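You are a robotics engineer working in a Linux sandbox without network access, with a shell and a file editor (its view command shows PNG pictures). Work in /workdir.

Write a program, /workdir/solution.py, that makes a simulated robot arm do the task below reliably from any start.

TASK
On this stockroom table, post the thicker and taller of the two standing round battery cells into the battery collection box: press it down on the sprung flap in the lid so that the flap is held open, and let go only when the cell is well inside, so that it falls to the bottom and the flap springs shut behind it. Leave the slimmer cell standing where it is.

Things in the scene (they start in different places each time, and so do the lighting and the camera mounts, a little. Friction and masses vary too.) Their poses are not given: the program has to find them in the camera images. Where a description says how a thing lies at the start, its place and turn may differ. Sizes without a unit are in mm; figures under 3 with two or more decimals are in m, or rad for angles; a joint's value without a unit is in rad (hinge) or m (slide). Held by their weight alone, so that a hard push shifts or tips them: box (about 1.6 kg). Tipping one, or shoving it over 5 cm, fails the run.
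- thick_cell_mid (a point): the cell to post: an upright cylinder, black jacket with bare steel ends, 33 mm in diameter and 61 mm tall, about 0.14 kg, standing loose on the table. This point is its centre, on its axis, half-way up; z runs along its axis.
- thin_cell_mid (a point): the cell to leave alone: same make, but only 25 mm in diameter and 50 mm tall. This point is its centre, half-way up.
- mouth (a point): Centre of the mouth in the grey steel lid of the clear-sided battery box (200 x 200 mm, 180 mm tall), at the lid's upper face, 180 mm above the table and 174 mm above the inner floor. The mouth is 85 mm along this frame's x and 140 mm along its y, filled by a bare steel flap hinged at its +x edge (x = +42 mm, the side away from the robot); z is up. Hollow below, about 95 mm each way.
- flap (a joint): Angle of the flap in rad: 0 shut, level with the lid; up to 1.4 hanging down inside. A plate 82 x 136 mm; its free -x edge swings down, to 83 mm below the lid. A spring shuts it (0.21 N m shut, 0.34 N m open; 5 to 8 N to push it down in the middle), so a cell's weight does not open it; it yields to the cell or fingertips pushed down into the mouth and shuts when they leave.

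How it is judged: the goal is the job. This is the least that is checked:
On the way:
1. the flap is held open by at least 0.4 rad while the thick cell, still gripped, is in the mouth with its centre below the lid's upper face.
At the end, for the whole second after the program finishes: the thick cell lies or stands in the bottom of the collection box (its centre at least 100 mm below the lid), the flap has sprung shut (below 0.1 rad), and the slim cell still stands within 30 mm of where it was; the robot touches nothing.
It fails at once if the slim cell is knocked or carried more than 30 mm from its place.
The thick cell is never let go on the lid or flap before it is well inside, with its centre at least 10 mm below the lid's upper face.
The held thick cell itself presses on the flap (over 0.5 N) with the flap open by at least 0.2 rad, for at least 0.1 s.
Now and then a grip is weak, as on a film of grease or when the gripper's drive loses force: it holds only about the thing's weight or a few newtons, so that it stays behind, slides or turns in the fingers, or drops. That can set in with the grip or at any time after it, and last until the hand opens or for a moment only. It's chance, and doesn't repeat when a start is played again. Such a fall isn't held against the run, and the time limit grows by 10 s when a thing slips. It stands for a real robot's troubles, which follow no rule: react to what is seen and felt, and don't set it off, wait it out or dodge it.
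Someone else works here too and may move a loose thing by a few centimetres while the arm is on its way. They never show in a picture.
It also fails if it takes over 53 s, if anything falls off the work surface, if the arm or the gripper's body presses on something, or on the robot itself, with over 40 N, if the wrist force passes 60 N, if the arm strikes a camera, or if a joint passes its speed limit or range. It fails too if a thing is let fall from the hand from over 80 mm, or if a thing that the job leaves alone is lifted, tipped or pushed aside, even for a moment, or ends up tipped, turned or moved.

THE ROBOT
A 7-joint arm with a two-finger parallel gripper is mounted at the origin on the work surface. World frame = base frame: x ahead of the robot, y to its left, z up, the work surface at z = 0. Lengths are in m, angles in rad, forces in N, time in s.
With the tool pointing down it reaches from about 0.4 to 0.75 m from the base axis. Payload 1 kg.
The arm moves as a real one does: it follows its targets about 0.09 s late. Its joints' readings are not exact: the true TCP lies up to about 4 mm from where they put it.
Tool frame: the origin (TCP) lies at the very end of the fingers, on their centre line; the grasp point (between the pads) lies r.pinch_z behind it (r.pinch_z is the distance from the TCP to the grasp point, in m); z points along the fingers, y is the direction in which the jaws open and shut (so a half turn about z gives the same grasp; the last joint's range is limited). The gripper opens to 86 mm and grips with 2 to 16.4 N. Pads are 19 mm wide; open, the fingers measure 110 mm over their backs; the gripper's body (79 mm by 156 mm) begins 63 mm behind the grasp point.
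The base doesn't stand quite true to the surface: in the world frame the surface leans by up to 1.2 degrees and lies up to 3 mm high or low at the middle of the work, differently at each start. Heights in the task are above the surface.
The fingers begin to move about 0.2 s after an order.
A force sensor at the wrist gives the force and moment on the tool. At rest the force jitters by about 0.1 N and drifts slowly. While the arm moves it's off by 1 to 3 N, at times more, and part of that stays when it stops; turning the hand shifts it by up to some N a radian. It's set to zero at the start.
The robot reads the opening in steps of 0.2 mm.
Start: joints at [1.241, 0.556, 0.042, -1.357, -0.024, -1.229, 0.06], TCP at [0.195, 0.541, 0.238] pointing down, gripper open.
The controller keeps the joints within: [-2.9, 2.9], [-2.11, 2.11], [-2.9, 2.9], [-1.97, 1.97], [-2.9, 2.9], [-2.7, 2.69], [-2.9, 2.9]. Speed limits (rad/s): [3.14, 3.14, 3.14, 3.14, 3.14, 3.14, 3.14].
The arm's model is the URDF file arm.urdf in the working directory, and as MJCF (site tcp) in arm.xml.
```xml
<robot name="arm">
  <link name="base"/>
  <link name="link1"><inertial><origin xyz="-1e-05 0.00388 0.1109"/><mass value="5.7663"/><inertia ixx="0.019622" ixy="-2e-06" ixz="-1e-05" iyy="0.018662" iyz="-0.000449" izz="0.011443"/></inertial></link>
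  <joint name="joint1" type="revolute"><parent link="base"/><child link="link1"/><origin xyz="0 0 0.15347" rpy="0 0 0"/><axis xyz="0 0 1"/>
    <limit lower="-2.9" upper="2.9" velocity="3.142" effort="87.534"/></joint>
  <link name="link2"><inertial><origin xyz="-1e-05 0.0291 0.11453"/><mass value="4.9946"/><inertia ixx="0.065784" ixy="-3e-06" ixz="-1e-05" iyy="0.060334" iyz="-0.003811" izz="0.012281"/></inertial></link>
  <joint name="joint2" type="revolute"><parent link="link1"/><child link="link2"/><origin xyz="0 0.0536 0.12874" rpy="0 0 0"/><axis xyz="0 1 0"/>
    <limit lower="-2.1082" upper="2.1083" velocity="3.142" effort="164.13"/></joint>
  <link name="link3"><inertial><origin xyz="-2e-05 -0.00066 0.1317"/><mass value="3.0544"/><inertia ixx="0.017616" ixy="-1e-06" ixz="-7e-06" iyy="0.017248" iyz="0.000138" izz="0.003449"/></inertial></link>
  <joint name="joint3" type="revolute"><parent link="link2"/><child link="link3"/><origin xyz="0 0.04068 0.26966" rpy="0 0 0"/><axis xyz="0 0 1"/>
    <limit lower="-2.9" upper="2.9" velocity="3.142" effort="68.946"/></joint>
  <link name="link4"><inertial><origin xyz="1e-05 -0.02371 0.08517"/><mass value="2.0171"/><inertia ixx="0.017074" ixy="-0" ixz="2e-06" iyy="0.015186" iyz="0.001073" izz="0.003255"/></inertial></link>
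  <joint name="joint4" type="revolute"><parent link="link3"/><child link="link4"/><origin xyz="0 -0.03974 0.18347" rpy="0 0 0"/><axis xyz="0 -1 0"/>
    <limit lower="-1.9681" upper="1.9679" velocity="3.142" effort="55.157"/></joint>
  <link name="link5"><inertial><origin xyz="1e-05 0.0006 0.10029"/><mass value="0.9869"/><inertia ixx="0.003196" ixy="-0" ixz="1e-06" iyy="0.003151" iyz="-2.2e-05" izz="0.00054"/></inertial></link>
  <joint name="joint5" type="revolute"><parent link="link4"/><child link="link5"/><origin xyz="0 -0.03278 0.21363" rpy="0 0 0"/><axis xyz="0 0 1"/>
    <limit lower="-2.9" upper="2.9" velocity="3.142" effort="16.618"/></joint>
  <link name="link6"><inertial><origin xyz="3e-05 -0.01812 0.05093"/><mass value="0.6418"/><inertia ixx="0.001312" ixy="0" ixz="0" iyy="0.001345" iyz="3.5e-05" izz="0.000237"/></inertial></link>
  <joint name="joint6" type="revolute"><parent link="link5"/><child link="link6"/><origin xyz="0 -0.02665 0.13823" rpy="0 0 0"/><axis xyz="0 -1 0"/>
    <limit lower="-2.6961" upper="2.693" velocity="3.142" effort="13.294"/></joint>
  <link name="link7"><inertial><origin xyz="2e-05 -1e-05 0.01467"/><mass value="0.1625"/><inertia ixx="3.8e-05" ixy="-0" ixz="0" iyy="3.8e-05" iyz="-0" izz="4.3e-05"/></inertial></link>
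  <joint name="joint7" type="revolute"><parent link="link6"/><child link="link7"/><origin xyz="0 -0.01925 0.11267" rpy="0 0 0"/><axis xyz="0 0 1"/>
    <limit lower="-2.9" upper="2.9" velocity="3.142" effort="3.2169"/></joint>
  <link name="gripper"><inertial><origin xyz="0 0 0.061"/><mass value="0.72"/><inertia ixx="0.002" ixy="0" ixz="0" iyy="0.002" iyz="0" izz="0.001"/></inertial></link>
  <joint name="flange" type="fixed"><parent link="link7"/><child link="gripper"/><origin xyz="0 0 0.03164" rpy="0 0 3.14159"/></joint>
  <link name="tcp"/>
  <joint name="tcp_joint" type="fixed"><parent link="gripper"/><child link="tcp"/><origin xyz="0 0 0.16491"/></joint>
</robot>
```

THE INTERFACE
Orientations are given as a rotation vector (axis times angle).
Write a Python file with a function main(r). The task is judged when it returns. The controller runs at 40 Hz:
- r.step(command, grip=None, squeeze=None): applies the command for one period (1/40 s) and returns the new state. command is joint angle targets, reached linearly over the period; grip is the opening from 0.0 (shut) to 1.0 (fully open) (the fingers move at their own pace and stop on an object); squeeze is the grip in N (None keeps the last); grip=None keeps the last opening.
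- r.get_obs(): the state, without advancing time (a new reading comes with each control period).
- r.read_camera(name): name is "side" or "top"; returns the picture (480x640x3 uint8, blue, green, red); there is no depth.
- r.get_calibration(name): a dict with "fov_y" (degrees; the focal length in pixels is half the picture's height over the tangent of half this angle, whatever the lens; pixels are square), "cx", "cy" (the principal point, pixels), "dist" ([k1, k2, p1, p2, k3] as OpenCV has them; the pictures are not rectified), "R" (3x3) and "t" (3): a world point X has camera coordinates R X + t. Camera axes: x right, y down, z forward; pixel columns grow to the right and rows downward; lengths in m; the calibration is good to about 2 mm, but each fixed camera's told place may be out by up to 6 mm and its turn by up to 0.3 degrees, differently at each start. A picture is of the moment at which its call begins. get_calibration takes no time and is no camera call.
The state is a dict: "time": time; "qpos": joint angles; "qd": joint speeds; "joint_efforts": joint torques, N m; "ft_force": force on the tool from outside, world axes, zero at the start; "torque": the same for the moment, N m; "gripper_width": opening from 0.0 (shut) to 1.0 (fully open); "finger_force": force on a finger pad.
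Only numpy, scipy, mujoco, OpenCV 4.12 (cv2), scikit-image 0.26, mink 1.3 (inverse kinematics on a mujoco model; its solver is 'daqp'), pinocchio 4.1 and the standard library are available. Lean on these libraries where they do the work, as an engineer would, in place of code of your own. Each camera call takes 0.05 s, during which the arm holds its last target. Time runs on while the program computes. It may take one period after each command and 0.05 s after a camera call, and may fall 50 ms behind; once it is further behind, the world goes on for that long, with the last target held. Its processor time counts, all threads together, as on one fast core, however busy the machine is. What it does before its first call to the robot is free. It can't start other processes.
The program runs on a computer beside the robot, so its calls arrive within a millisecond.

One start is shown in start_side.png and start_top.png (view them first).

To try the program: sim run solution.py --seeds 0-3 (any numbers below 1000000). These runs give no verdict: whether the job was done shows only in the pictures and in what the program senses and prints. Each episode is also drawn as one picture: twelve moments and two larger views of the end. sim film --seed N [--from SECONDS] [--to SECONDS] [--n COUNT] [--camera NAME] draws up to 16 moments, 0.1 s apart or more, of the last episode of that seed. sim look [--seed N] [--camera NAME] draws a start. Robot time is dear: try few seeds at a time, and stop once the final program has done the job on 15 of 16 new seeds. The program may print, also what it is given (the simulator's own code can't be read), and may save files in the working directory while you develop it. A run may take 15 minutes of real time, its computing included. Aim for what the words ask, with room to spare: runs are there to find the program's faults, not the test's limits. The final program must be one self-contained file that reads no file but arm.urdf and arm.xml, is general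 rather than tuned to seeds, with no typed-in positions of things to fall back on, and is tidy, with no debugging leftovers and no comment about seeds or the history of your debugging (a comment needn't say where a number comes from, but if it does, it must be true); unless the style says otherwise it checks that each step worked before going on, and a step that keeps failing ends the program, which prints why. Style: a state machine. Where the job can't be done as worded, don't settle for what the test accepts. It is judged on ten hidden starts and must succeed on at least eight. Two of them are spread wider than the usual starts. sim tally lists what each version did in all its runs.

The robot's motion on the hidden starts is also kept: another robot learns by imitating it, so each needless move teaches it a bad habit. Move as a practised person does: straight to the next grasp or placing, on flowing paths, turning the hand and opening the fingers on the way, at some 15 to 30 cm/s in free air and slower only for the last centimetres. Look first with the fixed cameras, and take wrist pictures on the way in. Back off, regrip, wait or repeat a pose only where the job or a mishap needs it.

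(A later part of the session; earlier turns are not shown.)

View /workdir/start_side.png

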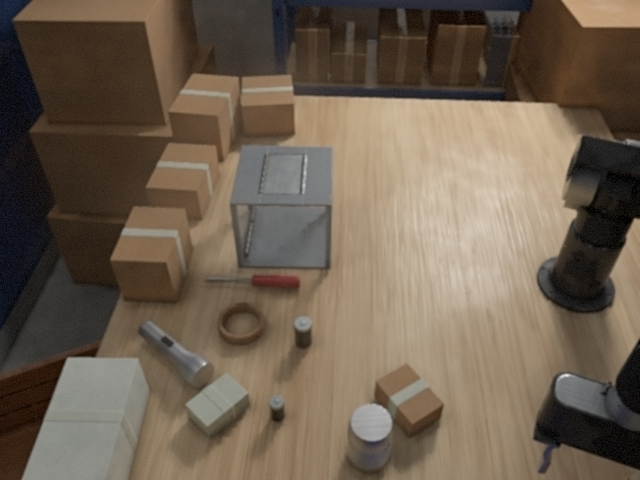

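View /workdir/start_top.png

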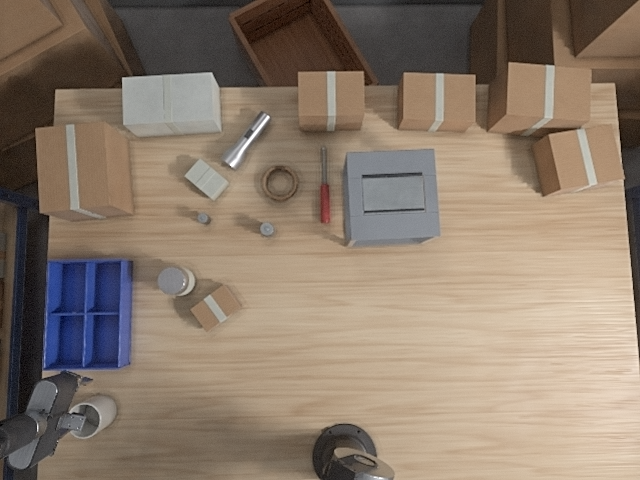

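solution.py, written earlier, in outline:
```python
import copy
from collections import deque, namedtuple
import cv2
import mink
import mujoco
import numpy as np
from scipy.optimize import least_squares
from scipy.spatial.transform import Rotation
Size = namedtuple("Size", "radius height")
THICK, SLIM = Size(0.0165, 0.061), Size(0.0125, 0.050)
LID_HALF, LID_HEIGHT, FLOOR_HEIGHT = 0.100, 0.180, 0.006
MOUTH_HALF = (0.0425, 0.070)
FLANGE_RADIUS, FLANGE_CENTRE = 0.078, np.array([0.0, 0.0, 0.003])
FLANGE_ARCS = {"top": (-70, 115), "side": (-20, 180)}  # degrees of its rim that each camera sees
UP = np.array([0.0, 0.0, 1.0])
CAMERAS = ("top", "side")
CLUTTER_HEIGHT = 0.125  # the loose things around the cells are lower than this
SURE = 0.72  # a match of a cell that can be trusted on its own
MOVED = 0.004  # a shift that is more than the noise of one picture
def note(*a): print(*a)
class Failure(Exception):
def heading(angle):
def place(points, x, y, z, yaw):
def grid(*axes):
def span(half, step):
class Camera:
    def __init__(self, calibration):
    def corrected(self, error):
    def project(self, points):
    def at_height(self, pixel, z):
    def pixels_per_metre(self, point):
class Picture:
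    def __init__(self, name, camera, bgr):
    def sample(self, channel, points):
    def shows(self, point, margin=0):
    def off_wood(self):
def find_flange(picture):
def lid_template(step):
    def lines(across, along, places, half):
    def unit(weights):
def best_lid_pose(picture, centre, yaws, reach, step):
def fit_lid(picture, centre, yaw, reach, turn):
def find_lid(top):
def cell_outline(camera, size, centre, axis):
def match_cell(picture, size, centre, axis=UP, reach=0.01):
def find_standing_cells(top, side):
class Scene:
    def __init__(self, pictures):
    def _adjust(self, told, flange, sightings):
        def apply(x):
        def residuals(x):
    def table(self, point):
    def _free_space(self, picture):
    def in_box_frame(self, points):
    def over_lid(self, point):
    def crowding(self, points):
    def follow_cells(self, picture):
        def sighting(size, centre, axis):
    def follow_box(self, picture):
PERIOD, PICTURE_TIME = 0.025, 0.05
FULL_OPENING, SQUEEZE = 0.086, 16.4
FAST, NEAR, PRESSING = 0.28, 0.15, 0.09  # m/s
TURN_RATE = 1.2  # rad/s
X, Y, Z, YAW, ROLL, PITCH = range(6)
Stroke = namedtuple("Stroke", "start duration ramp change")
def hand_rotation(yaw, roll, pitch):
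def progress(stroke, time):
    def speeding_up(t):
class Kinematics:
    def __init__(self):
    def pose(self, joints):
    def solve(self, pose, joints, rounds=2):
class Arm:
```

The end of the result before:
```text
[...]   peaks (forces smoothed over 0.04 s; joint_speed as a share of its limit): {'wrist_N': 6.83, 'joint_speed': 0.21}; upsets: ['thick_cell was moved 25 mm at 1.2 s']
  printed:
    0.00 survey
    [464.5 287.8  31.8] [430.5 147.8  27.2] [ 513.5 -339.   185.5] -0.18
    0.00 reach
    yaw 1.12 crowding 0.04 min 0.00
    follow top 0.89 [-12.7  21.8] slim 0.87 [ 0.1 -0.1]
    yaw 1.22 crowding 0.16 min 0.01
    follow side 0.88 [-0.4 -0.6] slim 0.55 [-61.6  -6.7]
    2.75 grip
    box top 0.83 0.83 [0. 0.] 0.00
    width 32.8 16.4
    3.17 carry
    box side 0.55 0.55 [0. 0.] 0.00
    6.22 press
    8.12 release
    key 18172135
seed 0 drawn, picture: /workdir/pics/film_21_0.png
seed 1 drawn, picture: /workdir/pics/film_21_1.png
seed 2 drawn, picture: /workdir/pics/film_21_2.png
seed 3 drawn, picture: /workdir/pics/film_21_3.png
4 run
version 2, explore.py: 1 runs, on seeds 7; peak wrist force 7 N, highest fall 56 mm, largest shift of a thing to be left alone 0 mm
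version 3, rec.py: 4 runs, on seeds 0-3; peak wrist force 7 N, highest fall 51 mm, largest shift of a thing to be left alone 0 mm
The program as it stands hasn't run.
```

View /workdir/pics/film_21_2.png

```bash
cd /workdir; cat > dev/lg.py <<'E'
import sys,pickle; sys.path.insert(0,'/workdir')
import solution as S; from solution import *
S.note=lambda *a:None
np.set_printoptions(precision=1,suppress=True,linewidth=200)
K=Kinematics()
def ld(tag):
    cal,log,pics=pickle.load(open(f'/workdir/data/{tag}.pkl','rb'))
    sc=Scene({n:Picture(n,Camera(cal[n]),im) for n,im,o in pics[:2]})
    return sc,log,pics
def show(tag,t0,t1,k=1):
    sc,log,pics=ld(tag); print(tag,sc.cell*1e3,sc.mouth*1e3); prev=None
    for i,(q,g,o) in enumerate(log):
        p=K.pose(o['qpos']); c=K.pose(q)
        v=0 if prev is None else np.linalg.norm(p[:3]-prev[0][:3])/(o['time']-prev[1]); prev=(p,o['time'])
        if t0<=o['time']<=t1 and i%k==0:
            R=np.column_stack([heading(p[3]),heading(p[3]+np.pi/2),UP])
            print(f"{o['time']:.3f}",p[:3]*1e3,(p-c)[:3]*1e3,f'v {v*1e3:.0f}',o['ft_force']@R,(o['torque']@R*100).round(0),f"{o['gripper_width']*86:.1f} {o['finger_force']:.1f}")
if __name__=='__main__': show(sys.argv[1],float(sys.argv[2]),float(sys.argv[3]),int(sys.argv[4]))
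E
python3 dev/lg.py a_2 0 4.2 2;  python3 dev/lg.py a_3 1 1.5 2; python3 dev/lg.py a_2 5.8 11 3
```

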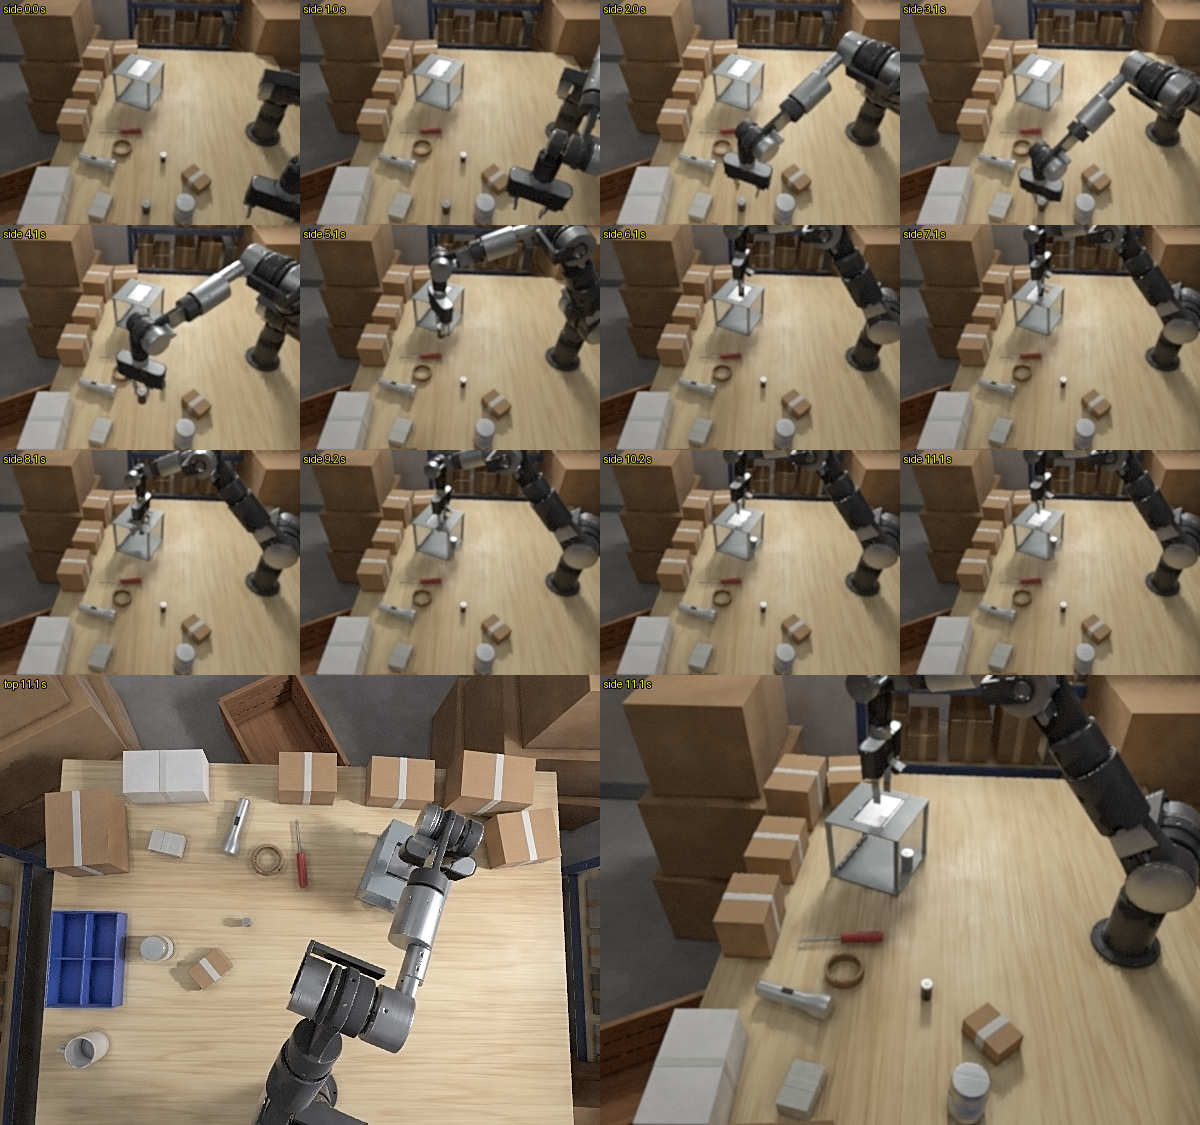

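```text
a_2 [528.9 412.6  32.6] [ 603.2 -263.7  177.2]
0.350 [193.  537.9 235.5] [-0.2  0.1  0. ] v 0 [-0.2  0.1 -0.1] [ 1.  0. -0.] 86.0 0.0
0.400 [193.1 537.9 235.5] [-0.5  0.2  0.1] v 4 [0.1 0.  0.1] [ 1. -1. -0.] 86.0 0.0
0.450 [193.  537.1 235.1] [-2.2  0.   0.1] v 22 [-0.4 -0.4 -0.2] [-1.  3. -0.] 86.0 0.0
0.500 [192.7 537.  234.8] [-5.6  1.1  0.7] v 4 [ 0.   0.4 -0.3] [ 3. -1. -0.] 86.0 0.0
0.550 [193.6 536.6 235. ] [-10.    2.6   2.5] v 27 [-0.1  0.5  0.2] [ 4.  2. -0.] 84.6 0.0
0.600 [196.1 536.4 235.4] [-14.9   5.2   5. ] v 62 [-0.2  1.4  0.1] [ 8.  2. -0.] 78.6 0.0
0.650 [201.3 535.5 235.2] [-19.2   7.8   7.5] v 125 [0.6 2.1 0.5] [11. -2.  1.] 70.6 0.0
0.700 [209.9 532.4 233.7] [-21.8   8.9   9.2] v 203 [0.4 0.5 0.9] [ 7.  1. -0.] 66.3 0.0
0.750 [221.  528.3 230.7] [-23.    9.3   9.6] v 254 [-0.1  0.2 -0.1] [ 3. -1.  0.] 64.8 0.0
0.800 [233.  523.4 227.1] [-23.6   9.2   9.7] v 272 [-0.3  0.6  1. ] [1. 2. 0.] 64.4 0.0
0.850 [245.6 518.7 223.6] [-23.7   9.2   9.7] v 281 [-0.1  0.1  0.1] [ 2.  1. -0.] 64.2 0.0
0.900 [258.6 513.9 219.9] [-23.4   9.1   9.7] v 286 [-0.5 -0.5  0.4] [ 1.  0. -1.] 64.0 0.0
0.950 [271.5 508.8 216.1] [-23.1   8.8   9.5] v 289 [0.1 0.1 0.4] [-1. -1. -0.] 64.0 0.0
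1.000 [283.9 503.3 211.9] [-23.4   8.    8.9] v 285 [0.4 0.2 0.9] [-1. -1. -0.] 64.0 0.0
1.050 [296.  497.4 207.3] [-24.    6.9   7.9] v 283 [-0.3 -0.2  0.2] [-0. -0.  0.] 64.0 0.0
1.100 [307.9 491.6 202.8] [-24.7   5.8   6.9] v 280 [-0.6 -0.1  0.1] [1. 4. 0.] 64.0 0.0
1.150 [320.4 487.  198.9] [-24.9   5.9   6.7] v 278 [-0.6  0.1  0.8] [0. 1. 0.] 64.0 0.0
1.200 [333.1 482.5 195.5] [-24.9   6.1   6.8] v 278 [-0.5  0.7 -0.1] [ 1. -0.  0.] 64.0 0.0
1.250 [345.8 477.8 192. ] [-24.8   6.2   7. ] v 280 [-0.4  0.2 -0.4] [ 1.  0. -0.] 64.0 0.0
1.300 [358.6 473.  188.3] [-24.8   6.    6.9] v 283 [-0.9 -0.3 -0.3] [ 0. -0.  0.] 64.0 0.0
1.350 [371.4 468.  184.7] [-24.7   5.8   6.9] v 285 [-0.5  0.8 -0.9] [ 0. -0.  0.] 64.0 0.0
1.450 [398.8 458.3 177.3] [-22.6   5.5   6.7] v 305 [ 2.  -0.1 -0.8] [ -1. -13.   1.] 64.0 0.0
1.500 [410.8 450.3 173.5] [-23.2   2.3   6.6] v 268 [-2.9 -1.  -1.1] [-2. 19. -0.] 64.0 0.0
1.550 [423.1 448.2 171. ] [-23.6   4.9   7.6] v 273 [0.6 0.3 0. ] [ 2. -1. -0.] 64.0 0.0
1.600 [435.9 445.4 167.3] [-23.5   6.9   7.5] v 273 [ 1.6  0.5 -0.1] [ 4. -7.  0.] 64.0 0.0
1.650 [448.3 439.4 163. ] [-23.8   5.6   6.8] v 295 [-0.4  0.6 -0.3] [ 3.  3. -0.] 64.0 0.0
1.700 [461.8 433.9 159.2] [-22.8   4.8   6.6] v 298 [-0.4 -0.5 -0.6] [-2.  1. -0.] 64.0 0.0
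1.750 [474.6 429.  155.7] [-21.7   4.3   6.5] v 279 [-0.7 -0.3 -0.2] [-2.  1. -0.] 64.0 0.0
1.800 [486.8 424.7 152.2] [-19.9   3.8   6. ] v 266 [ 0.1  0.1 -0.1] [-1. -0. -0.] 64.0 0.0
1.850 [498.3 420.2 148.6] [-16.9   2.5   5.5] v 252 [ 0.2 -0.4 -0.4] [-3. -0. -0.] 64.0 0.0
1.900 [508.5 415.9 145.1] [-13.    0.5   5.8] v 226 [-0.4 -0.3  1. ] [-4.  1.  1.] 64.0 0.0
1.950 [517.1 412.2 141.8] [-8.5 -1.6  7. ] v 187 [-0.5 -0.   0.1] [-6.  2.  0.] 64.0 0.0
2.000 [523.3 410.  138.1] [-4.6 -3.   8.9] v 139 [ 0.2 -0.4  0.1] [-9.  0. -0.] 64.0 0.0
2.050 [526.4 409.  133.5] [-2.4 -3.6 10.7] v 113 [-0.8 -0.9  0.5] [-5.  4. -1.] 64.0 0.0
2.100 [527.9 410.1 127.5] [-1.  -2.5 12. ] v 130 [-0.1 -0.8 -0.1] [-4.  2.  0.] 64.0 0.0
2.200 [530.1 415.3 114.4] [ 1.1  2.7 13.8] v 146 [ 2.  -0.1 -0.1] [ -4. -12.   0.] 64.0 0.0
2.250 [529.  414.5 107.4] [-1.1  2.6 12.5] v 141 [-1.   1.3 -0.1] [7. 5. 1.] 64.0 0.0
2.300 [530.1 414.2 100.8] [-3.2  4.1  8.9] v 136 [ 0.4 -0.7  0.1] [-2. -2. -1.] 64.0 0.0
2.350 [530.1 413.5  94.3] [-8.1  6.2  5.5] v 125 [ 0.1  0.1 -0.5] [ 0.  3. -0.] 64.0 0.0
2.400 [530.2 413.   89.4] [-12.4   8.2   5.7] v 94 [ 0.4  1.7 -0.1] [ 8. -2.  1.] 64.0 0.0
2.450 [533.5 410.7  85.3] [-11.6   7.4   8.3] v 131 [-0.2  1.5  0.2] [9. 1. 0.] 64.0 0.0
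2.500 [540.2 407.   80.5] [-5.5  4.  11. ] v 193 [ 0.4 -0.2  0.5] [-2. -4.  1.] 64.0 0.0
2.550 [545.3 402.   74.2] [-0.3 -1.  12.2] v 188 [-0.9 -0.7  0.8] [-8.  4.  0.] 64.0 0.0
2.600 [547.7 399.8  67.1] [ 2.1 -3.3 12.3] v 149 [-1.5 -1.3  0.1] [-8. 11. -0.] 64.0 0.0
2.650 [548.5 402.4  60.3] [ 2.8 -0.7 11.8] v 148 [ 0.4 -0.8 -0.4] [-6. -2. -0.] 64.0 0.0
2.700 [546.8 405.2  53.6] [1.2 2.1 9.5] v 151 [0.2 0.7 0.1] [ 4. -4.  0.] 64.0 0.0
2.750 [545.4 405.6  47. ] [-0.2  2.5  5.1] v 130 [ 1.1  1.  -1.1] [ 6. -4.  0.] 64.0 0.0
2.800 [545.5 403.2  42.1] [-0.2  0.1  1. ] v 102 [-0.2  0.7 -1.7] [3. 1. 0.] 64.0 0.0
2.850 [546.7 400.6  40.2] [ 1.  -2.5 -1. ] v 55 [-0.6  0.1 -1. ] [-2.  5.  0.] 64.0 0.0
2.950 [547.9 401.5  41.5] [ 2.2 -1.6  0.4] v 33 [-0.2 -0.1  0.6] [-1. -0.  0.] 62.6 0.0
3.000 [546.9 402.5  41.1] [ 1.3 -0.6 -0. ] v 32 [ 0.1 -0.1  0.4] [ 0. -2. -1.] 56.6 0.0
3.050 [545.8 402.7  40.3] [ 0.1 -0.4 -0.9] v 24 [-0.5  0.3 -0.4] [4. 1. 0.] 48.6 0.0
3.100 [546.  402.8  40.6] [ 0.3 -0.2 -0.5] v 18 [ 0.   0.2 -0.4] [ 1.  1. -1.] 39.8 0.0
3.150 [546.6 402.8  41.4] [ 0.9 -0.2  0.3] v 15 [ 0.1 -0.4 -0.7] [-1. -0. -1.] 32.8 16.4
3.200 [546.6 402.8  41.3] [ 0.9 -0.3 -0. ] v 3 [ 0.1 -0.   1.4] [-0.  4. -1.] 32.8 16.4
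3.250 [546.4 402.7  41.3] [ 0.7 -0.3 -1. ] v 5 [-0.2 -0.3  0.4] [-9. -2. -0.] 32.8 16.4
3.300 [546.4 402.7  41.3] [ 0.7 -0.3 -3.5] v 1 [-0.1 -0.6  0.2] [-13.  -1.  -0.] 32.8 16.4
3.350 [546.1 402.6  41.3] [ 0.5 -0.4 -8.1] v 11 [ 0.5 -1.1  0.1] [-14. -11.   0.] 32.8 16.4
3.400 [544.1 401.6  41.4] [ -1.6  -1.4 -15. ] v 58 [ 0.8 -0.9 -2. ] [-10. -10.   0.] 32.8 16.4
3.450 [540.1 399.6  43.1] [ -5.6  -3.5 -22.7] v 102 [-0.5  1.  -3.7] [ 6.  7. -0.] 32.8 16.4
3.500 [538.6 398.9  49.5] [ -7.1  -4.1 -27.8] v 158 [-1.  1. -4.] [ 8.  9. -0.] 32.8 16.4
3.550 [540.3 400.2  61.2] [ -5.3  -2.9 -29.1] v 261 [ 0.5 -0.3 -2.9] [ 0. -2.  0.] 32.8 16.4
3.600 [542.2 401.2  75.3] [ -3.4  -1.9 -28.8] v 290 [ 0.2  0.  -1.4] [-2. -5. -0.] 32.8 16.4
3.650 [542.9 401.4  89.6] [ -2.7  -1.7 -28.5] v 284 [-0.6 -0.6 -1.8] [-2. -2. -0.] 32.8 16.4
3.700 [542.9 401.3 103.7] [ -2.8  -1.7 -28.5] v 280 [-0.8 -0.3 -1.6] [-1.  0. -1.] 32.8 16.4
3.750 [542.8 401.5 117.8] [ -2.9  -1.2 -28.3] v 284 [ 0.   0.4 -1.3] [ 1. -0. -1.] 32.8 16.4
3.800 [542.9 401.6 132.1] [ -2.9   0.5 -28.1] v 286 [ 0.8  0.1 -0.9] [ 1. -2.  0.] 32.8 16.4
3.850 [542.8 401.3 146.1] [ -3.3   3.5 -28. ] v 280 [ 0.1  0.4 -0.5] [-0. -2. -0.] 32.8 16.4
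3.900 [542.2 400.5 160. ] [ -4.2   8.3 -28.1] v 276 [ 0.7  0.5 -1.2] [-0. -5. -0.] 32.8 16.4
3.950 [541.4 398.5 173.7] [ -5.6  14.3 -28. ] v 277 [ 1.2 -0.1 -1.4] [ 3. -6. -0.] 32.8 16.4
4.000 [540.7 394.4 187.2] [ -7.   20.5 -26.8] v 288 [ 2.4  0.8 -1.9] [  9. -13.  -0.] 32.8 16.4
4.050 [541.1 386.7 200.5] [ -7.5  25.  -24. ] v 316 [ 1.  -0.6 -2.4] [  9. -10.  -0.] 32.8 16.4
4.100 [543.  376.  213.5] [ -6.6  27.8 -19.2] v 345 [-0.5  1.  -1.7] [13.  2. -1.] 32.8 16.4
4.150 [547.  364.1 225.8] [ -3.5  29.8 -12.8] v 352 [ 1.1  0.8 -0.3] [ -3. -14.  -0.] 32.8 16.4
4.200 [549.3 349.7 235.2] [-2.3 29.3 -6.9] v 344 [0.1 0.2 0.2] [-2. -1.  0.] 32.8 16.4
a_3 [464.5 287.8  31.8] [ 513.5 -339.   185.5]
1.025 [266.1 473.7 204.7] [-17.5  17.1   3.4] v 281 [0.8 0.6 0.6] [ 1. -1. -1.] 64.0 0.0
1.075 [276.1 464.5 201.4] [-17.4  17.1   3.5] v 281 [ 0.3  0.1 -0.1] [-1. -2.  0.] 64.0 0.0
1.125 [286.1 455.2 198.1] [-17.3  17.1   3.5] v 281 [ 0.2 -0.  -0.2] [ 0. -1. -0.] 64.0 0.0
1.175 [296.1 445.9 194.8] [-17.3  17.1   3.6] v 280 [ 0.3 -0.2  0.6] [ 0. -1. -0.] 64.0 0.0
1.225 [306.  436.7 191.4] [-17.3  17.1   3.6] v 280 [-0.1  0.1  0.5] [-1. -1.  0.] 64.0 0.0
1.275 [316.  427.4 188.2] [-17.2  17.1   3.7] v 279 [0.2 0.3 0.1] [-0. -1.  0.] 64.0 0.0
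1.325 [325.9 418.2 185.5] [-17.2  17.2   4.4] v 277 [-0.1  0.   0.8] [-0. -1. -0.] 64.0 0.0
1.375 [336.1 409.1 183.3] [-17.   17.4   5.5] v 275 [-0.2  0.3  1.3] [ 0. -2. -0.] 64.0 0.0
1.425 [346.2 400.1 181.2] [-21.8  22.3   8.5] v 274 [ 0.4 -0.5  1.1] [-0. -0.  0.] 64.0 0.0
a_2 [528.9 412.6  32.6] [ 603.2 -263.7  177.2]
5.825 [ 579.9 -107.3  248. ] [-4.  26.2  3.8] v 276 [-1.1 -0.2 -1.9] [ 1. -1. -2.] 32.8 16.4
5.900 [ 581.4 -128.3  248. ] [-4.  26.1  3.8] v 281 [-0.8 -1.7 -1.5] [-1. -1. -2.] 32.8 16.4
5.975 [ 583.  -149.2  248. ] [-3.9 26.2  3.8] v 278 [-1.8 -0.2 -2.1] [-1. -1. -2.] 32.8 16.4
6.050 [ 584.6 -169.9  247.9] [-3.8 26.4  3.7] v 276 [-2.4 -0.6 -0.6] [-0. -0. -2.] 32.8 16.4
6.175 [ 588.3 -207.   247.5] [-2.4 22.2  3.3] v 334 [ 2.4 -2.7 -2.3] [-24. -44.  -1.] 32.8 16.4
6.250 [ 587.3 -223.5  247.7] [-4.6 20.6  3.5] v 224 [-2.7 -1.6 -1.2] [ 2. 12. -1.] 32.8 16.4
6.325 [ 590.4 -240.2  247.2] [-2.1 13.7  3.2] v 208 [-0.6 -1.1 -1.9] [ -5. -11.  -2.] 32.8 16.4
6.400 [ 589.3 -252.9  246.6] [-3.6  5.6  3.6] v 146 [-1.8 -3.  -1.9] [-15.  -0.  -2.] 32.8 16.4
6.475 [ 591.  -258.4  245.5] [-1.9  1.2  5.2] v 48 [-0.8 -1.9 -1.1] [-10.  -7.  -2.] 32.8 16.4
6.550 [ 591.8 -257.4  242.6] [-1.1  2.2  6.7] v 50 [-2. -1. -2.] [-1.  9. -2.] 32.8 16.4
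6.625 [ 595.8 -257.5  239.9] [ 2.9  2.2 10. ] v 68 [-0.1 -1.2 -1.1] [  3. -15.  -2.] 32.8 16.4
6.700 [ 595.3 -257.9  234.4] [ 2.4  1.8 11.1] v 96 [-1.4 -0.6 -1.5] [ 0.  2. -1.] 32.8 16.4
6.775 [ 594.2 -258.5  225.8] [1.3 1.1 9.3] v 118 [-1.2 -0.7 -2.1] [-2. -2. -2.] 32.8 16.4
6.850 [ 593.3 -258.7  217.8] [0.4 0.9 8. ] v 102 [-1.2 -1.1 -1.6] [-1.  0. -2.] 32.8 16.4
6.925 [ 593.4 -259.   211.1] [0.5 0.7 8.1] v 79 [-1.7 -0.6  3.4] [13. 13.  0.] 32.8 16.4
7.000 [ 593.8 -259.5  207. ] [ 0.9  0.2 10.8] v 58 [-2.8 -0.3  5.6] [17. 32. -1.] 32.8 16.4
7.075 [ 594.7 -259.9  200.4] [ 1.8 -0.2 10.9] v 100 [-2.   0.   5.4] [17.  6. -1.] 32.8 16.4
7.150 [ 593.5 -260.2  193. ] [ 0.6 -0.6 10.3] v 105 [-2.8 -0.7  5.3] [ 3. 32. -2.] 32.8 16.4
7.225 [ 592.2 -260.5  185.4] [-0.7 -0.9  9.4] v 104 [-3.8 -1.3  4.2] [-2. 46. -2.] 32.8 16.4
7.300 [ 591.6 -260.1  177.4] [-1.3 -0.5  8.2] v 109 [-4.  -1.3  3.6] [-5. 58. -1.] 32.8 16.4
7.375 [ 591.4 -259.5  169.6] [-1.5  0.1  7.1] v 102 [-4.8 -1.2  2.8] [-4. 64. -2.] 32.8 16.4
7.450 [ 591.5 -259.2  162.4] [-1.4  0.4  6.6] v 93 [-4.4 -1.4  2.1] [-2. 66. -2.] 32.8 16.4
7.525 [ 591.8 -259.1  155.5] [-1.1  0.5  6.5] v 91 [-4.2 -0.9  2.1] [-2. 68. -1.] 32.8 16.4
7.600 [ 592.  -259.2  148.8] [-0.9  0.5  6.5] v 90 [-4.3 -1.3  1.7] [-2. 67. -1.] 32.8 16.4
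7.675 [ 592.2 -259.2  142.1] [-0.7  0.4  6.6] v 90 [-4.1 -1.3  1.2] [-1. 66. -2.] 32.8 16.4
7.750 [ 592.3 -259.2  135.4] [-0.6  0.4  6.6] v 91 [-4.1 -1.3 -0.9] [-2. 75. -1.] 32.8 16.4
7.825 [ 591.1 -258.5  127.6] [-1.9  1.1  5.2] v 103 [-5.9 -1.8 -0.8] [-2. 85. -2.] 32.8 16.4
7.900 [ 591.6 -258.7  121.4] [-1.3  0.9  3.9] v 74 [-5.6 -1.8 -1.1] [-1. 78. -1.] 32.8 16.4
7.975 [ 592.  -259.   116.7] [-0.9  0.7  2.5] v 57 [-5.3 -1.3 -0.8] [-1. 77. -1.] 32.8 16.4
8.050 [ 592.2 -259.2  113.5] [-0.7  0.5  0.9] v 35 [-5.3 -1.  -1. ] [-1. 77. -2.] 32.8 16.4
8.125 [ 592.4 -259.3  112. ] [-0.5  0.4 -0.2] v 13 [-5.2 -0.9 -0.8] [-0. 77. -2.] 32.8 16.4
8.200 [ 592.5 -259.4  111.9] [-0.4  0.3 -0.3] v 2 [-5.4 -1.  -1. ] [ 1. 80. -1.] 32.8 16.4
8.275 [ 592.7 -259.4  111.7] [-0.2  0.2 -0.5] v 5 [-5.4 -1.2 -1.1] [ 1. 79. -2.] 32.8 16.4
8.350 [ 592.8 -259.5  111.7] [-0.1  0.2 -0.5] v 1 [-5.3 -1.  -0.9] [ 1. 78. -2.] 32.8 16.4
8.425 [ 594.2 -261.9  112.9] [ 1.2 -2.2  0.7] v 59 [-3.1 -4.   2.2] [-50.  50.   4.] 40.2 2.0
8.500 [ 592.6 -264.8  113. ] [-0.3 -5.2  0.8] v 38 [-4.2 -4.5  2.7] [-46.  50.   3.] 47.8 2.0
8.575 [ 592.3 -265.3  113.1] [-0.6 -5.7  0.9] v 22 [-4.5 -5.7  2. ] [-80.  58.   3.] 49.5 2.0
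8.650 [ 592.6 -264.8  113.1] [-0.3 -5.2  0.9] v 20 [-4.  -5.5  2.6] [-79.  53.   3.] 49.9 2.0
8.725 [ 592.7 -264.4  113. ] [-0.2 -4.8 -0. ] v 11 [-4.1 -5.5  2.2] [-79.  56.   3.] 49.9 2.0
8.800 [ 592.8 -264.   113. ] [-0.1 -4.3 -3.2] v 9 [-3.9 -5.5  2.9] [-77.  48.   3.] 49.9 2.0
8.875 [ 591.9 -262.9  113.3] [-1.  -3.2 -9.4] v 31 [-2.9 -5.4  3.1] [-68.  34.   2.] 49.9 1.9
8.950 [ 588.4 -260.2  116.3] [ -4.5  -0.6 -15.8] v 91 [-5.2 -5.5  0.6] [-74.  65.   6.] 49.9 1.9
9.025 [ 586.4 -256.8  123.6] [ -6.6   2.8 -19.6] v 124 [-7.2 -3.5 -0.9] [-33. 101.  10.] 49.9 1.9
9.100 [ 587.9 -254.5  134.8] [ -5.    5.1 -19.6] v 164 [-7.  -2.1  0.3] [-16. 106.   6.] 49.9 2.0
9.175 [ 588.6 -254.   146.9] [ -4.3   5.7 -18.8] v 159 [-7.1 -1.2  0.8] [ -5. 112.   6.] 49.9 2.1
9.250 [ 589.2 -254.1  158.7] [ -3.8   5.5 -18.2] v 160 [-7.  -0.9  2.1] [ -2. 107.   8.] 49.9 2.2
9.325 [ 590.4 -254.5  170.9] [ -2.5   5.1 -17.2] v 166 [-5.8 -1.1  3.4] [ 2. 91. 10.] 49.9 2.1
9.400 [ 594.6 -255.9  183. ] [  1.7   3.7 -16.1] v 191 [ 0.3 -1.1  0.4] [ -4. -16.   2.] 49.9 0.0
9.475 [ 594.7 -255.1  193.6] [  1.8   4.6 -14.5] v 139 [-1.8 -0.8 -0.1] [-1.  6. -2.] 49.9 0.0
9.550 [ 595.2 -255.4  203.3] [  2.3   4.2 -10.7] v 123 [-0.7 -0.8 -0.2] [-1. -3. -2.] 49.9 0.0
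9.625 [ 594.7 -256.7  210.9] [ 1.8  2.9 -5.7] v 91 [-1.5 -1.6  0.7] [-2. -1. -2.] 49.9 0.0
9.700 [ 594.5 -257.6  215. ] [ 1.6  2.  -2.2] v 37 [-1.  -1.4  0.6] [-2. -2. -3.] 49.9 0.0
```

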